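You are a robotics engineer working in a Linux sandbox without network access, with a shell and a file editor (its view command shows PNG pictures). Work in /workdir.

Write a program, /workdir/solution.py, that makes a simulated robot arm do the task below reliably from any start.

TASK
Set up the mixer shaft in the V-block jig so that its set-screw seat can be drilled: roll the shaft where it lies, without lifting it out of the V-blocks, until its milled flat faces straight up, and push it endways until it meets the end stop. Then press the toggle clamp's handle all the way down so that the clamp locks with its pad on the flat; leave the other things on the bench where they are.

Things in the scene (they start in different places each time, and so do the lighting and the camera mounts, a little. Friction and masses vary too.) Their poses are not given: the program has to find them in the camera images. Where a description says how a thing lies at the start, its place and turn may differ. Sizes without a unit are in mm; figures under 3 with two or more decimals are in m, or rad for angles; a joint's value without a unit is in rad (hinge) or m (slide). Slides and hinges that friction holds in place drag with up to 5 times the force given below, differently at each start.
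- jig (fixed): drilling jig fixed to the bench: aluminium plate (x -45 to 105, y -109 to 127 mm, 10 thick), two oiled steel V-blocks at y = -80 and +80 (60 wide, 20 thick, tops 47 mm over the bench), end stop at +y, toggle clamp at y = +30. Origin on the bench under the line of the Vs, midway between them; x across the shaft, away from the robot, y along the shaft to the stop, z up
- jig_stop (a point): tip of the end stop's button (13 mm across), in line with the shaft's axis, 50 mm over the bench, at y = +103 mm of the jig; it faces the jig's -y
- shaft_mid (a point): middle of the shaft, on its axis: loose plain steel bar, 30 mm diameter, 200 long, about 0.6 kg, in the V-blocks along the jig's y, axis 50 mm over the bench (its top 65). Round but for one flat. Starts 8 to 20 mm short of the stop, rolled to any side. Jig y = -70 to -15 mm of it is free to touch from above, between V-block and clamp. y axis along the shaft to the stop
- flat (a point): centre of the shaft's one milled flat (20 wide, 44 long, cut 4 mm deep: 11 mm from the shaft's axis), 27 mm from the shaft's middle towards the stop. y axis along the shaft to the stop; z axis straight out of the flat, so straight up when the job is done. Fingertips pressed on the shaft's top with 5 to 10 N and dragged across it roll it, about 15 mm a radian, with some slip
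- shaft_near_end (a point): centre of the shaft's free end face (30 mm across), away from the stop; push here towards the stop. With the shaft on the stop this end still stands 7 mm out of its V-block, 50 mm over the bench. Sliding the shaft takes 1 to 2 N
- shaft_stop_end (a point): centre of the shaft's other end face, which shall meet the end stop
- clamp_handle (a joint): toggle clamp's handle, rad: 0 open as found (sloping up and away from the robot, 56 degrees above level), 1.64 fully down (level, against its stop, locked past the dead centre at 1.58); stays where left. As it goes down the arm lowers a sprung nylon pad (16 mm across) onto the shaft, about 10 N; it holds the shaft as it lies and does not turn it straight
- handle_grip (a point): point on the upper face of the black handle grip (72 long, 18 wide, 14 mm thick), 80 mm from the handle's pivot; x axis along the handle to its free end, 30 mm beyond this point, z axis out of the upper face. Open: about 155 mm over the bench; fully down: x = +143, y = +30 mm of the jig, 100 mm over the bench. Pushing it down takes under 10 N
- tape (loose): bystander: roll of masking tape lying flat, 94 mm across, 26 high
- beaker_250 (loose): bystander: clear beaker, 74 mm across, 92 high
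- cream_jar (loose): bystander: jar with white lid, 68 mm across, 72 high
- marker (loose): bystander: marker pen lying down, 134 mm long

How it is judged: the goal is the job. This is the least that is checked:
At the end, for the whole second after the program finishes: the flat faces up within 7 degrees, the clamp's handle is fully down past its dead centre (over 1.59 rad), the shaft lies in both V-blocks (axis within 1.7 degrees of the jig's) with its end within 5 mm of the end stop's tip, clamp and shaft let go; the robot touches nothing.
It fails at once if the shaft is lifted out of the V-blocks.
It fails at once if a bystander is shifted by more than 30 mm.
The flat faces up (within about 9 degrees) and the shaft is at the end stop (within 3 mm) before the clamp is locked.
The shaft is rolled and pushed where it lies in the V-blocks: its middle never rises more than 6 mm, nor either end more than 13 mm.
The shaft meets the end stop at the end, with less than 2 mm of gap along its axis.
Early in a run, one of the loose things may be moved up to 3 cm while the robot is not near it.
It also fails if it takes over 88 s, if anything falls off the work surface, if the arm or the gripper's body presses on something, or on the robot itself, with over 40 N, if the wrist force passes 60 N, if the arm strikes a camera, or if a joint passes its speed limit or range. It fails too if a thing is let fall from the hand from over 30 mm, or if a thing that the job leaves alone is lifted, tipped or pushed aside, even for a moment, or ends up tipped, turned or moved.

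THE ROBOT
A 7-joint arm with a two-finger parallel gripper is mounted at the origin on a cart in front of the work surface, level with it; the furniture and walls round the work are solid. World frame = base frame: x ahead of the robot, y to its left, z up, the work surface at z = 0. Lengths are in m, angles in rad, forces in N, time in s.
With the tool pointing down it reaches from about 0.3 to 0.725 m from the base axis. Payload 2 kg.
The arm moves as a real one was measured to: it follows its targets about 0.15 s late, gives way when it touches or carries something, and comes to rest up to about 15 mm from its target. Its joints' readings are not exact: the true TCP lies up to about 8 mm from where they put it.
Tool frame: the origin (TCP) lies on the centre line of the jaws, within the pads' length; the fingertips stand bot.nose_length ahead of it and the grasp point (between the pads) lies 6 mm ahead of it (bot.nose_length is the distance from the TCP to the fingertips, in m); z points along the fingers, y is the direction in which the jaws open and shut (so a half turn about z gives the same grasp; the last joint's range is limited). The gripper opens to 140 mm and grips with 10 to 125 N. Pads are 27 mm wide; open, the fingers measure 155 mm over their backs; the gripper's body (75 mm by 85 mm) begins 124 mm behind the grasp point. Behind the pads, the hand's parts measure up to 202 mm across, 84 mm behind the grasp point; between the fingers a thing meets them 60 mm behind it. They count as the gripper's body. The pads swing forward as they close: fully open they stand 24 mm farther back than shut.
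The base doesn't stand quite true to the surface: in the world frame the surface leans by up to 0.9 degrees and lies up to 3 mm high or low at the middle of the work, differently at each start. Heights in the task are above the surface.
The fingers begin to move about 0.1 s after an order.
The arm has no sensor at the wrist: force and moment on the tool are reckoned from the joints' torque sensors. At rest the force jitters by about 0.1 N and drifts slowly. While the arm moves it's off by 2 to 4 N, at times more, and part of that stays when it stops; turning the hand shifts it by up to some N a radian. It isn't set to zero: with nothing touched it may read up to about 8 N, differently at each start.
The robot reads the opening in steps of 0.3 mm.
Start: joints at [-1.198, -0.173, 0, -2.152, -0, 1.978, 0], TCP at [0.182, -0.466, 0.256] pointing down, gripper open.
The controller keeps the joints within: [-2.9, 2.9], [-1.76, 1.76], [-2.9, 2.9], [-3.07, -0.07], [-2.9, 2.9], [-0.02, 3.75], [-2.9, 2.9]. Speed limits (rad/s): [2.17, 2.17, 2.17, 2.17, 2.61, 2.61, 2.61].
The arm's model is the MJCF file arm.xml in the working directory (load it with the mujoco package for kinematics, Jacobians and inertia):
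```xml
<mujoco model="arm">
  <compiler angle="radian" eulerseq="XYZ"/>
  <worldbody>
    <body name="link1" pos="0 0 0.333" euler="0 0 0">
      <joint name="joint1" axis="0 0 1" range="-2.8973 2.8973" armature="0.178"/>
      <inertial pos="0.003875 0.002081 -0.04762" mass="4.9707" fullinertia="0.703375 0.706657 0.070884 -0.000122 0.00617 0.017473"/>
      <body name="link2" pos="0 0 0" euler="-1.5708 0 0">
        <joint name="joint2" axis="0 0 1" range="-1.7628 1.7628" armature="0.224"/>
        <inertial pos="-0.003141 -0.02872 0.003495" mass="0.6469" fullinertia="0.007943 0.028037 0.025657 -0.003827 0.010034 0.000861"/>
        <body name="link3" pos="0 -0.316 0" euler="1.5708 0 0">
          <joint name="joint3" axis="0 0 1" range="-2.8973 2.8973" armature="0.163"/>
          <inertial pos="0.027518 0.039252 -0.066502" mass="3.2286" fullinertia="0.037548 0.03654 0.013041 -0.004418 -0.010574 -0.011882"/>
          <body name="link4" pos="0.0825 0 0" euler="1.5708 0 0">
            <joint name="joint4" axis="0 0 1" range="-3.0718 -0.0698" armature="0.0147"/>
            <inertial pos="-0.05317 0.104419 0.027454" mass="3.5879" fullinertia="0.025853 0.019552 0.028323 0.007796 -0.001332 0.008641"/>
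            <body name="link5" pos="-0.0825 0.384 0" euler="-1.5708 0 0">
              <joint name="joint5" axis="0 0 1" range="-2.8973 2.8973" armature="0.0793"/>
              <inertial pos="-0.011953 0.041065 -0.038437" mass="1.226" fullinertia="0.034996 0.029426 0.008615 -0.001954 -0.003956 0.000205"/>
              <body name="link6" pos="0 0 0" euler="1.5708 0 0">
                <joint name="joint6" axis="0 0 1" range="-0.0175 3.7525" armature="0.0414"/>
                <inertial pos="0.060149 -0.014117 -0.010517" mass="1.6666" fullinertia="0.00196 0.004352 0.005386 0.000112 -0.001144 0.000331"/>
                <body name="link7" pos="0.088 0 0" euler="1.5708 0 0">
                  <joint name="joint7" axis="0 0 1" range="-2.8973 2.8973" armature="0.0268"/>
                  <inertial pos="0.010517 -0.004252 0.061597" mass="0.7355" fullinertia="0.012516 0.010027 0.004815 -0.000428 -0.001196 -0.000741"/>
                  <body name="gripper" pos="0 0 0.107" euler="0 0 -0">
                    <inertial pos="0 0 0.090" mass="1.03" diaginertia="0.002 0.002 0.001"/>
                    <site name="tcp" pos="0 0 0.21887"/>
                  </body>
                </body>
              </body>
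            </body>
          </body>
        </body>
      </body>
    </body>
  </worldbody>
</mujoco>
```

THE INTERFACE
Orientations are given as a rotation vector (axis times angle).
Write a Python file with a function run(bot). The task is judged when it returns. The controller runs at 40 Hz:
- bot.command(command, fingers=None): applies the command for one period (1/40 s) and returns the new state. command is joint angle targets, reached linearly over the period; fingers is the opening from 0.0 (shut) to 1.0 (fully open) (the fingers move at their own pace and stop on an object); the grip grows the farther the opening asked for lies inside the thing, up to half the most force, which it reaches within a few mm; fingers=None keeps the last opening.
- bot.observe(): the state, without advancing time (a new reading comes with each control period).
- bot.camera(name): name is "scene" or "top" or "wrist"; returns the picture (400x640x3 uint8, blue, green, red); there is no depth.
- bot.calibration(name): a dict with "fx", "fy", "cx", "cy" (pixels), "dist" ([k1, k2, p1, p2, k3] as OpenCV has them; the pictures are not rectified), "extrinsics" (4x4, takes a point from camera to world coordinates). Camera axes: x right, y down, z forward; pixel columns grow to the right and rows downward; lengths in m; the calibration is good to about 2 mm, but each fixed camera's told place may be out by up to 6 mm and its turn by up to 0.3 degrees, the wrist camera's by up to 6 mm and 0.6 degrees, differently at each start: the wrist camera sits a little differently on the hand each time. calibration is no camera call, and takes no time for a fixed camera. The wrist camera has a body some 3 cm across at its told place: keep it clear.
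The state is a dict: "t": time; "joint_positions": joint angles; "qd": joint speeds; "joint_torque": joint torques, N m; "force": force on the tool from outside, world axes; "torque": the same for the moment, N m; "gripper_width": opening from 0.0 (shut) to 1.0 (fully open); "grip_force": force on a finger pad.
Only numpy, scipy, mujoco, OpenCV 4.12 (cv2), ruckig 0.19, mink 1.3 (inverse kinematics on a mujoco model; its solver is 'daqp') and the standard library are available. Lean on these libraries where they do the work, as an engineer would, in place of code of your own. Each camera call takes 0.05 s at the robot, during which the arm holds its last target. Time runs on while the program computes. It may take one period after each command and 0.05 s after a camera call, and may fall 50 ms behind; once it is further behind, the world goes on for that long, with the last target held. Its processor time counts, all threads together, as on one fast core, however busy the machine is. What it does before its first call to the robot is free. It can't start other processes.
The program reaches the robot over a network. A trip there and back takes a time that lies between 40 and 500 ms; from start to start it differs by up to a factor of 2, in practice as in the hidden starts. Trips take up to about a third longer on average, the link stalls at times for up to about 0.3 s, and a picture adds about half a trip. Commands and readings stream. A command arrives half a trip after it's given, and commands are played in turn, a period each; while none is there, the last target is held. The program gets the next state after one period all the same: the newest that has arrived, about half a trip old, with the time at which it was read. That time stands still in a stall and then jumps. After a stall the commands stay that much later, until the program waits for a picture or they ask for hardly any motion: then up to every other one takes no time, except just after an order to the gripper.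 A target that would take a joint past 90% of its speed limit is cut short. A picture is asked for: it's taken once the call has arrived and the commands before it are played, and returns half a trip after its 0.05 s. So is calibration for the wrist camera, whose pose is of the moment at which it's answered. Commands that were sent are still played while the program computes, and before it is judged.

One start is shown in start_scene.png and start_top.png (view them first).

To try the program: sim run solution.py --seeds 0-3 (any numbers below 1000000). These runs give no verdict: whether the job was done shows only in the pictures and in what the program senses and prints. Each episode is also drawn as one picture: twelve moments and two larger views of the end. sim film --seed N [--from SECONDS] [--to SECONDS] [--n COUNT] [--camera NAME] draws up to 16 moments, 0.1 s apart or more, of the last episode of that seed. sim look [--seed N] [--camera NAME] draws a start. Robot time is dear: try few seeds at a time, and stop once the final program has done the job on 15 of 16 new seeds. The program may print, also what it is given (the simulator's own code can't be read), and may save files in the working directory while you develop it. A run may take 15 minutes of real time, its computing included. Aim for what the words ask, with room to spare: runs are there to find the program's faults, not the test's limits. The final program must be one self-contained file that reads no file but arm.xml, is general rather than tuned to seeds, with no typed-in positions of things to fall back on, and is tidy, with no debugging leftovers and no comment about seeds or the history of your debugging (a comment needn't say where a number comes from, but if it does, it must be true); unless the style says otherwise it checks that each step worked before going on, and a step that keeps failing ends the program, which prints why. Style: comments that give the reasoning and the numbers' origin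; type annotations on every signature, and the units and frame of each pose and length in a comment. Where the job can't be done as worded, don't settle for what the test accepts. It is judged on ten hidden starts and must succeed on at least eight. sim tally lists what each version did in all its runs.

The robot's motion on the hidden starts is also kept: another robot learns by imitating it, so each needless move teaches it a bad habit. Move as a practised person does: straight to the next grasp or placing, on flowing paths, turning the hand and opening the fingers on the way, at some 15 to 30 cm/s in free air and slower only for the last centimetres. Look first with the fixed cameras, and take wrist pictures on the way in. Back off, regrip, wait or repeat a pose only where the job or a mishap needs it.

```bash
cd /workdir; ls -la; sim --help; cat arm.xml | head -5; nproc; python -V
```

View /workdir/start_scene.png

View /workdir/start_top.png

```text
total 720
drwxr-xr-x  3 agent agent   4096 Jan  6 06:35 .
drwxr-xr-x 23 root  root    4096 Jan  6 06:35 ..
-rw-r--r--  1 agent agent   2536 Jan  1  1970 arm.xml
drwxr-xr-x  2 agent agent   4096 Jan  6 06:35 pics
-rw-r--r--  1 agent agent 313812 Jan  1  1970 start_scene.png
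-rw-r--r--  1 agent agent 402709 Jan  1  1970 start_top.png
usage: sim [-h] {run,look,film,tally} ...

positional arguments:
  {run,look,film,tally}

options:
  -h, --help            show this help message and exit
<mujoco model="arm">
  <compiler angle="radian" eulerseq="XYZ"/>
  <worldbody>
    <body name="link1" pos="0 0 0.333" euler="0 0 0">
      <joint name="joint1" axis="0 0 1" range="-2.8973 2.8973" armature="0.178"/>
4
Python 3.13.15
```

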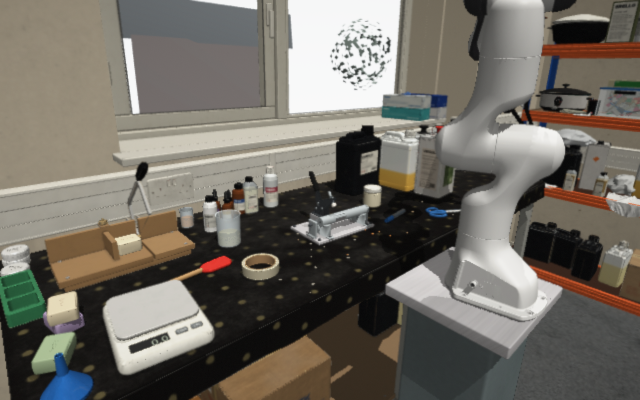

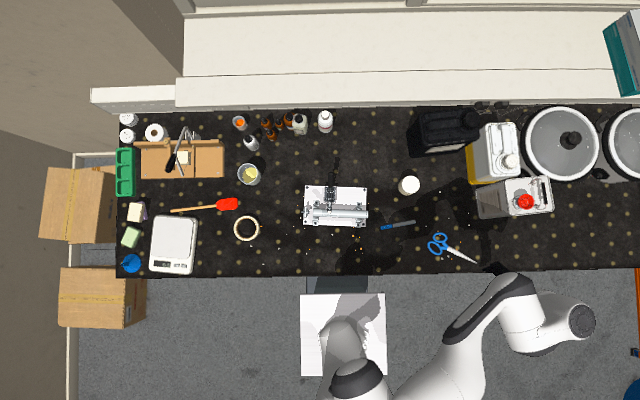

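```bash
cd /workdir; for c in run look film tally; do sim $c --help; done; ls pics; sim look --seed 1 --camera wrist; sim look --seed 1 --camera top; sim tally
```

```bash
cd /workdir; python -c "
import cv2
a=cv2.imread('start_top.png');b=cv2.imread('start_scene.png')
print(a.shape)
a=cv2.resize(a[150:250,280:390],None,fx=7,fy=7,interpolation=cv2.INTER_CUBIC)
b=cv2.resize(b[160:260,280:390],None,fx=7,fy=7,interpolation=cv2.INTER_CUBIC)
cv2.imwrite('z.png',cv2.hconcat([a,b]))"; pip list 2>/dev/null
```

View /workdir/z.png

```text
usage: sim run [-h] [--seeds SEEDS] [--film] program

positional arguments:
  program

options:
  -h, --help     show this help message and exit
  --seeds SEEDS
  --film
usage: sim look [-h] [--seed SEED] [--camera CAMERA]

options:
  -h, --help       show this help message and exit
  --seed SEED
  --camera CAMERA
usage: sim film [-h] [--seed SEED] [--from START] [--to STOP] [--n N]
                [--camera CAMERA]

options:
  -h, --help       show this help message and exit
  --seed SEED
  --from START
  --to STOP
  --n N
  --camera CAMERA
usage: sim tally [-h] [program]

positional arguments:
  program

options:
  -h, --help  show this help message and exit
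picture: /workdir/pics/look_1.png
picture: /workdir/pics/look_2.png
no runs yet
```

```text
(400, 640, 3)
```

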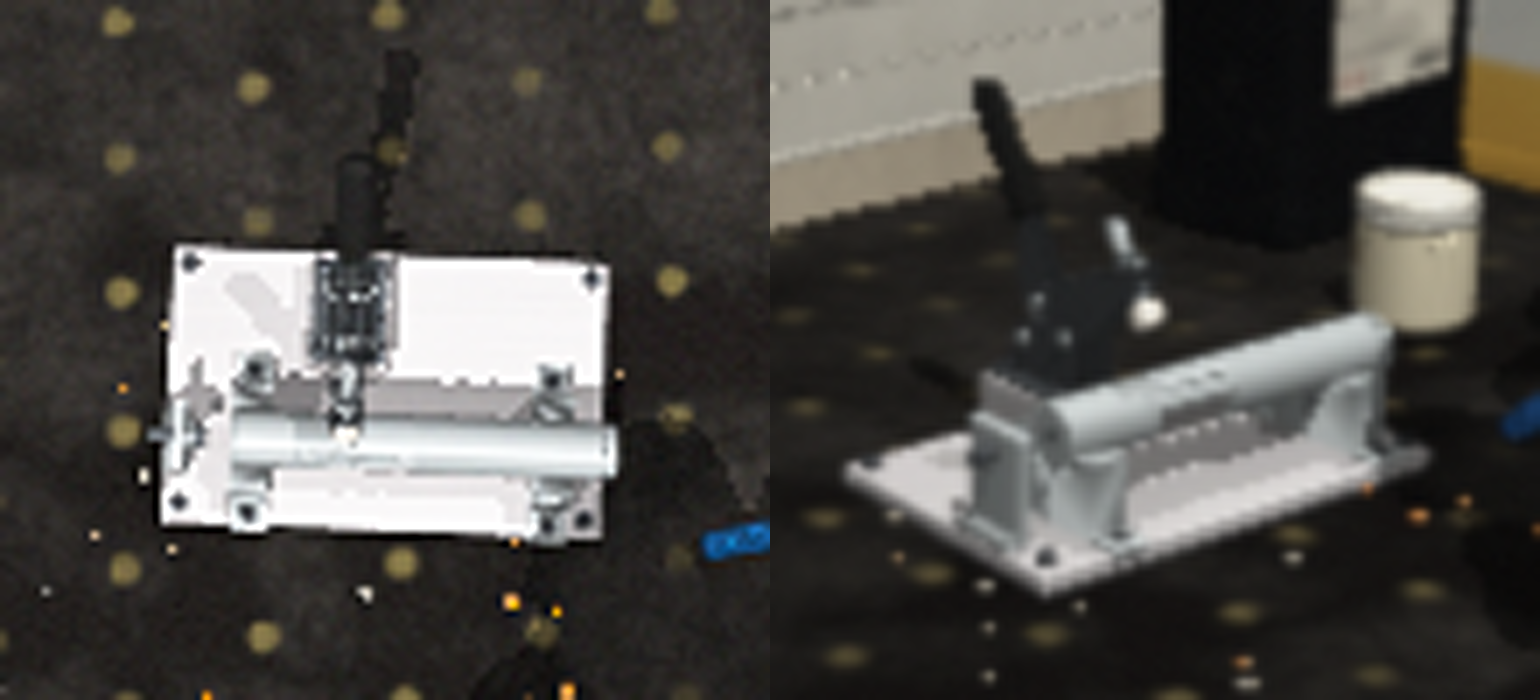

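View /workdir/pics/look_1.png

View /workdir/pics/look_2.png

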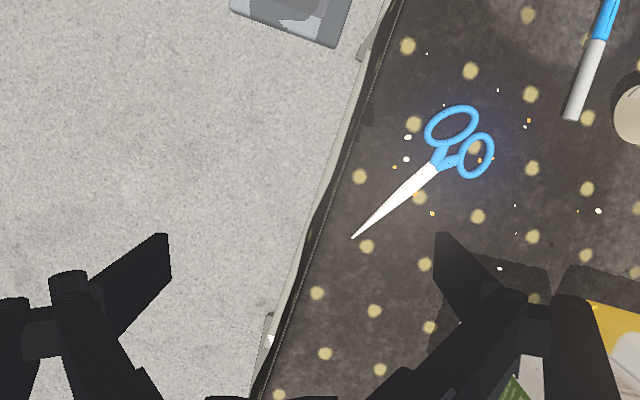

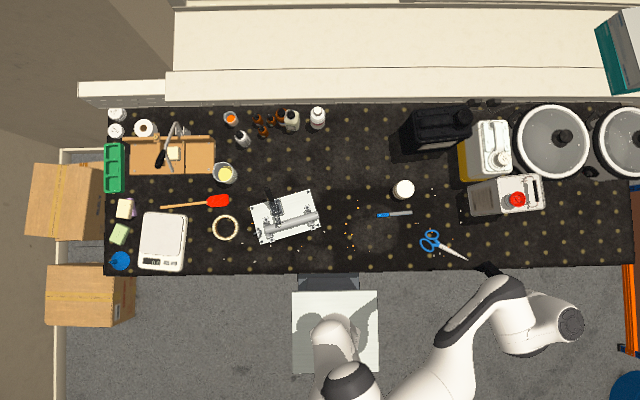

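```bash
cd /workdir; mkdir -p d; cat > probe0.py <<'E'
import numpy as np, pickle, cv2
def run(bot):
    np.set_printoptions(precision=4,suppress=True)
    s=bot.observe(); print(s, bot.nose_length, [a for a in dir(bot) if a[0]!='_'])
    for n in ('scene','top','wrist'):
        print(n,bot.calibration(n), bot.observe()['t'])
E
sim run probe0.py --seeds 0
for s in 2 3 4 5 6 7 8 9 10; do sim look --seed $s --camera top; done; ls pics
```

```text
seed 0: ran (1.55 s)
  peaks (forces smoothed over 0.04 s; joint_speed as a share of its limit): {'wrist_N': 0.13, 'joint_speed': 0.0}
  printed:
    {'t': 0.0, 'joint_positions': array([-1.198 , -0.174 ,  0.    , -2.153 , -0.    ,  1.9783,  0.    ]), 'qd': array([-0.001 , -0.0003, -0.0011,  0.0003,  0.0006,  0.0014, -0.0001]), 'joint_torque': array([ -1.6223, -27.3728,  -1.7208,  26.4912,   0.2596,   3.4225,
             0.2082]), 'force': array([ 2.0855,  2.3609, -3.8494]), 'torque': array([ 0.3758, -0.1585,  0.1048]), 'grip_force': 0.0, 'gripper_width': 1.0010785714285713} 0.025 ['Unreachable', 'calibration', 'camera', 'command', 'nose_length', 'observe']
    scene {'fx': 373.0190380262875, 'fy': 373.0190380262875, 'cx': 322.2808045847193, 'cy': 189.68389666879827, 'dist': array([-0.0167,  0.    ,  0.    ,  0.    ,  0.    ]), 'extrinsics': array([[-0.6958, -0.2112,  0.6865, -0.3304],
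           [-0.7175,  0.2466, -0.6514,  0.8076],
           [-0.0317, -0.9458, -0.3231,  0.4943],
           [ 0.    ,  0.    ,  0.    ,  1.    ]])} 0.0
    top {'fx': 380.837580180587, 'fy': 380.837580180587, 'cx': 320.5766302454911, 'cy': 197.4701643131698, 'dist': array([-0.0475,  0.    ,  0.    ,  0.    ,  0.    ]), 'extrinsics': array([[ 0.0027, -0.9942,  0.1078,  0.3745],
           [-1.    , -0.0019,  0.0067,  0.0582],
           [-0.0065, -0.1079, -0.9941,  1.4394],
           [ 0.    ,  0.    ,  0.    ,  1.    ]])} 0.0
    wrist {'fx': 397.695067837108, 'fy': 397.695067837108, 'cx': 325.971839964252, 'cy': 199.20651737752937, 'dist': array([-0.0339,  0.    ,  0.    ,  0.    ,  0.    ]), 'extrinsics': array([[ 0.9316,  0.3552,  0.0777,  0.1651],
           [ 0.3636, -0.9097, -0.2006, -0.3934],
           [-0.0005,  0.2151, -0.9766,  0.4542],
           [ 0.    ,  0.    ,  0.    ,  1.    ]])} 0.125
1 run
picture: /workdir/pics/look_3.png
picture: /workdir/pics/look_4.png
picture: /workdir/pics/look_5.png
picture: /workdir/pics/look_6.png
picture: /workdir/pics/look_7.png
picture: /workdir/pics/look_8.png
picture: /workdir/pics/look_9.png
picture: /workdir/pics/look_10.png
picture: /workdir/pics/look_11.png
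look_1.png
look_10.png
look_11.png
look_2.png
look_3.png
look_4.png
look_5.png
look_6.png
look_7.png
look_8.png
look_9.png
```

```bash
cd /workdir; python -c "
import cv2
ims=[cv2.resize(cv2.imread(f'pics/look_{i}.png')[100:290,190:460],None,fx=2,fy=2,interpolation=cv2.INTER_CUBIC) for i in range(3,12)]
cv2.imwrite('z.png',cv2.vconcat([cv2.hconcat(ims[i:i+3]) for i in (0,3,6)]))"
```

View /workdir/z.png

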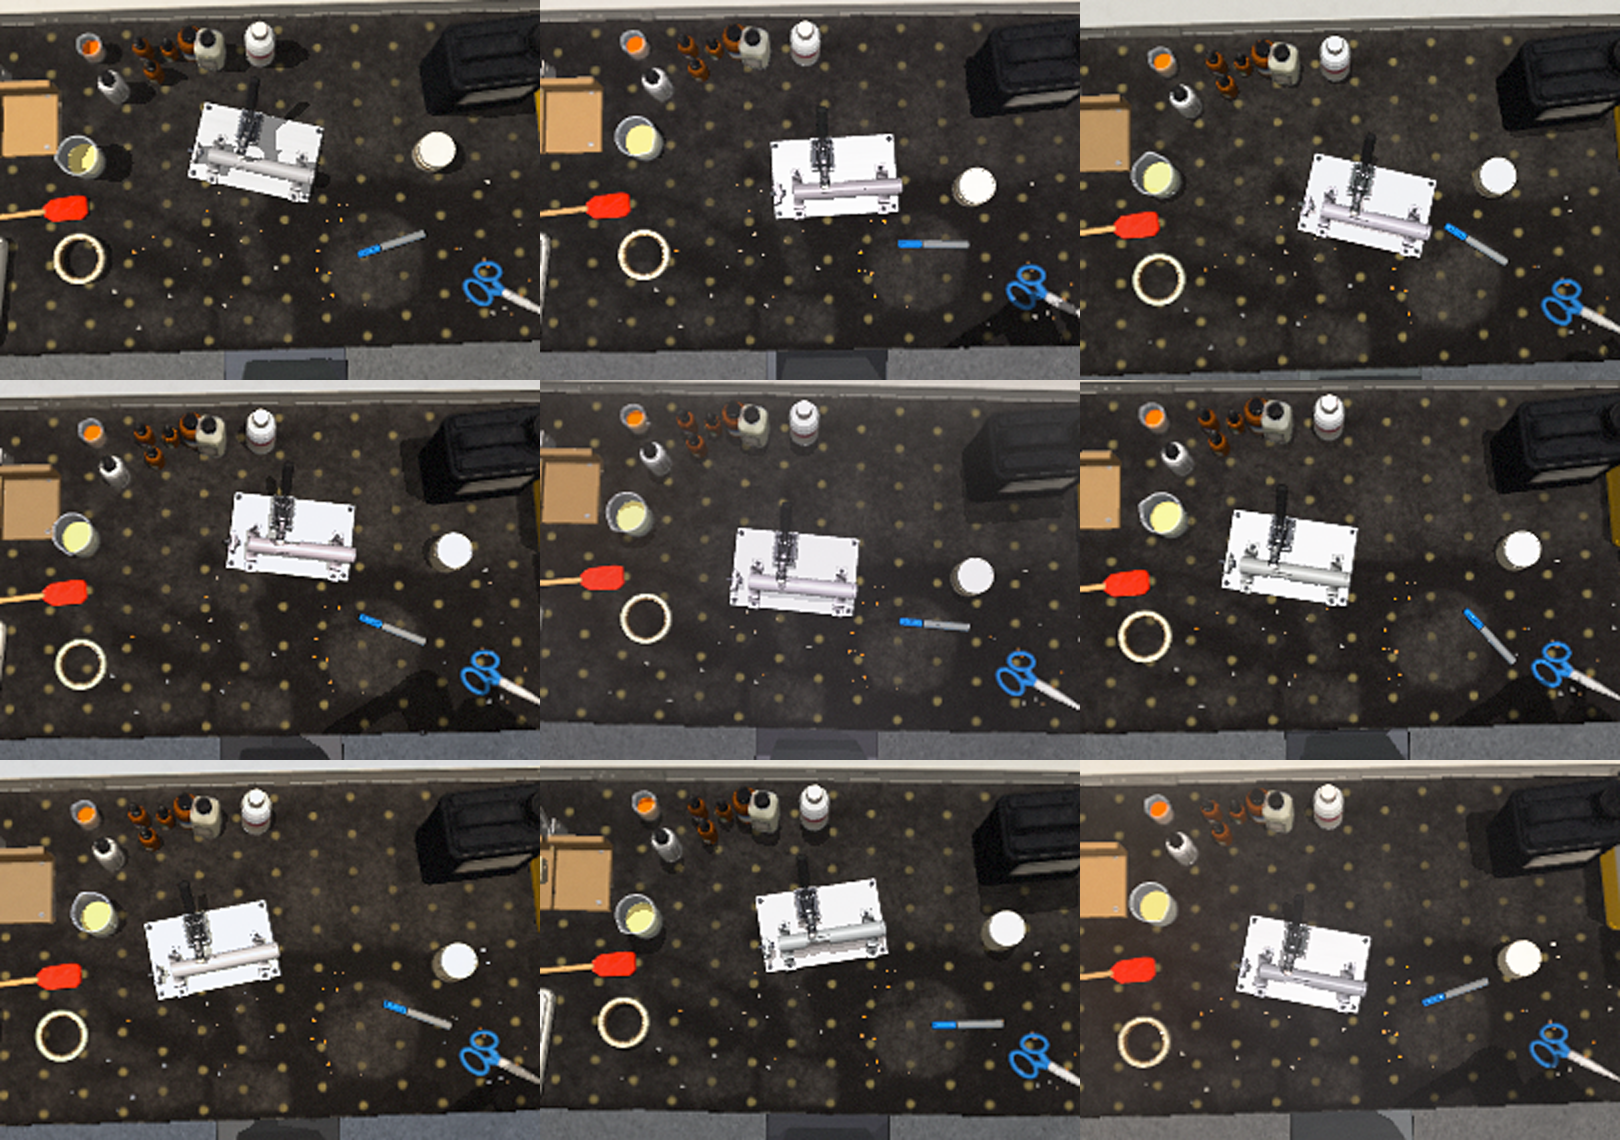

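```bash
cd /workdir; cat > base.py <<'E'
import numpy as np, pickle, cv2, mujoco, mink
from scipy.spatial.transform import Rotation as Rot, Slerp
DT=1/40
model=mujoco.MjModel.from_xml_path('arm.xml'); data=mujoco.MjData(model)
def fk(q):
    data.qpos[:]=q; mujoco.mj_kinematics(model,data)
    T=np.eye(4); T[:3,:3]=data.site('tcp').xmat.reshape(3,3); T[:3,3]=data.site('tcp').xpos; return T
def jac(q):
    data.qpos[:]=q; mujoco.mj_kinematics(model,data); mujoco.mj_comPos(model,data)
    J=np.zeros((6,7)); mujoco.mj_jacSite(model,data,J[:3],J[3:],0); return J
conf=mink.Configuration(model)
task=mink.FrameTask('tcp','site',1.0,0.3); post=mink.PostureTask(model,np.array([0,0,.01,0,0,0,0]))
post.set_target(np.zeros(7))
def ik(T,q,n=3):
    conf.update(q); task.set_target(mink.SE3.from_matrix(T))
    for _ in range(n):
        conf.integrate_inplace(mink.solve_ik(conf,[task,post],1.0,'daqp',1e-6),1.0)
    return conf.q.copy()
def project(cal,P):
    E=np.linalg.inv(cal['extrinsics']); p=P@E[:3,:3].T+E[:3,3]
    x=p[...,:2]/p[...,2:]; r2=(x**2).sum(-1,keepdims=True)
    x=x*(1+cal['dist'][0]*r2)
    return x*[cal['fx'],cal['fy']]+[cal['cx'],cal['cy']]
def find_plate(img,cal):
    res=.002; xs=np.arange(.25,.85,res); ys=np.arange(-.45,.45,res)
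    X,Y=np.meshgrid(xs,ys); uv=project(cal,np.stack([X,Y,0*X+.01],-1)).astype(np.float32)
    g=cv2.remap(img.min(2),uv[...,0],uv[...,1],cv2.INTER_LINEAR)
    m=(g>120).astype(np.float32); best=(-9,)
    a=np.arange(-85,86)*res; U,V=np.meshgrid(a,a)
    for yaw in np.radians(np.arange(-40,41,2)):
        u=abs(U*np.cos(yaw)+V*np.sin(yaw)); v=abs(-U*np.sin(yaw)+V*np.cos(yaw))
        inn=(u<.075)&(v<.118); out=(u<.09)&(v<.133)&~inn; rim=inn&~((u<.06)&(v<.103))
        k=(rim/rim.sum()-out/out.sum()).astype(np.float32)
        s=cv2.filter2D(m,-1,k,borderType=cv2.BORDER_CONSTANT); i=np.unravel_index(s.argmax(),s.shape)
        if s[i]>best[0]: best=(s[i],X[i],Y[i],yaw)
    s,x,y,yaw=best; T=np.eye(4); T[:3,:3]=Rot.from_euler('z',yaw).as_matrix(); T[:3,3]=[x,y,0]-T[:3,:3]@[.03,.009,0]
    return T,s
DOWN=np.diag([1.,-1,-1])
class Arm:
    def __init__(s,bot):
        s.bot=bot; s.st=bot.observe(); s.q=np.array(s.st['joint_positions']); s.T=fk(s.q); s.log=[]; s.pics=[]
    def send(s,T,f=None):
        s.q=ik(T,s.q); s.T=T; s.st=s.bot.command(s.q,f); s.log.append((s.q,s.st))
    def move(s,T,dur,f=None):
        A=s.T; sl=Slerp([0,1],Rot.from_matrix([A[:3,:3],T[:3,:3]])); n=int(dur/DT)
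        for i in range(1,n+1):
            u=i/n; u=u**3*(10-15*u+6*u*u); B=np.eye(4); B[:3,:3]=sl(u).as_matrix(); B[:3,3]=A[:3,3]+u*(T[:3,3]-A[:3,3]); s.send(B,f)
    def hold(s,d):
        for _ in range(int(d/DT)): s.send(s.T)
    def pic(s,name='wrist'):
        im=s.bot.camera(name); c=s.bot.calibration(name); s.pics.append((name,im,c,s.bot.observe(),len(s.log))); return im,c
def tool(J,p,R=DOWN):
    T=np.eye(4); T[:3,:3]=R; T[:3,3]=np.array(p)-R[:,2]*.025; return J@T
E
cat > p1.py <<'E'
def run(bot):
    a=Arm(bot); J,s=find_plate(*a.pic('top')); a.pic('scene'); print(J,s); a.pic()
    a.move(tool(J,[0,-.045,.22]),3,0.); a.hold(.5); a.pic()
    a.move(tool(J,[0,-.05,.12]),1); a.hold(.5); a.pic()
    a.move(tool(J,[0,-.05,.09]),.6); a.hold(.5); a.pic(); a.pic('scene'); a.pic('top')
    pickle.dump((J,a.pics,a.log),open('d/p1_%d.pkl'%(J[1,3]*1000),'wb'))
E
cat base.py p1.py > probe.py; sim run probe.py --seeds 0-2; ls d
```

```text
seed 0: ran (11.87 s, 0.23 s of it while the program computed)
  peaks (forces smoothed over 0.04 s; joint_speed as a share of its limit): {'wrist_N': 1.24, 'joint_speed': 0.41}
  printed:
    [[ 0.9612617   0.27563736  0.          0.54468141]
     [-0.27563736  0.9612617  -0.          0.06961777]
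     [-0.          0.          1.          0.        ]
     [ 0.          0.          0.          1.        ]] 0.8418747
seed 1: ran (11.37 s, 0.28 s of it while the program computed)
  peaks (forces smoothed over 0.04 s; joint_speed as a share of its limit): {'wrist_N': 1.26, 'joint_speed': 0.53}
  printed:
    [[ 0.9612617  -0.27563736  0.          0.39964289]
     [ 0.27563736  0.9612617   0.          0.16907952]
     [ 0.          0.          1.          0.        ]
     [ 0.          0.          0.          1.        ]] 0.8528473
seed 2: ran (10.59 s, 0.28 s of it while the program computed)
  peaks (forces smoothed over 0.04 s; joint_speed as a share of its limit): {'wrist_N': 1.28, 'joint_speed': 0.41}
  printed:
    [[ 0.97029573  0.2419219   0.          0.56671383]
     [-0.2419219   0.97029573 -0.          0.064525  ]
     [-0.          0.          1.          0.        ]
     [ 0.          0.          0.          1.        ]] 0.84053046
seed 0 drawn, picture: /workdir/pics/film_4_0.png
seed 1 drawn, picture: /workdir/pics/film_4_1.png
seed 2 drawn, picture: /workdir/pics/film_4_2.png
3 run
p1_169.pkl
p1_64.pkl
p1_69.pkl
```

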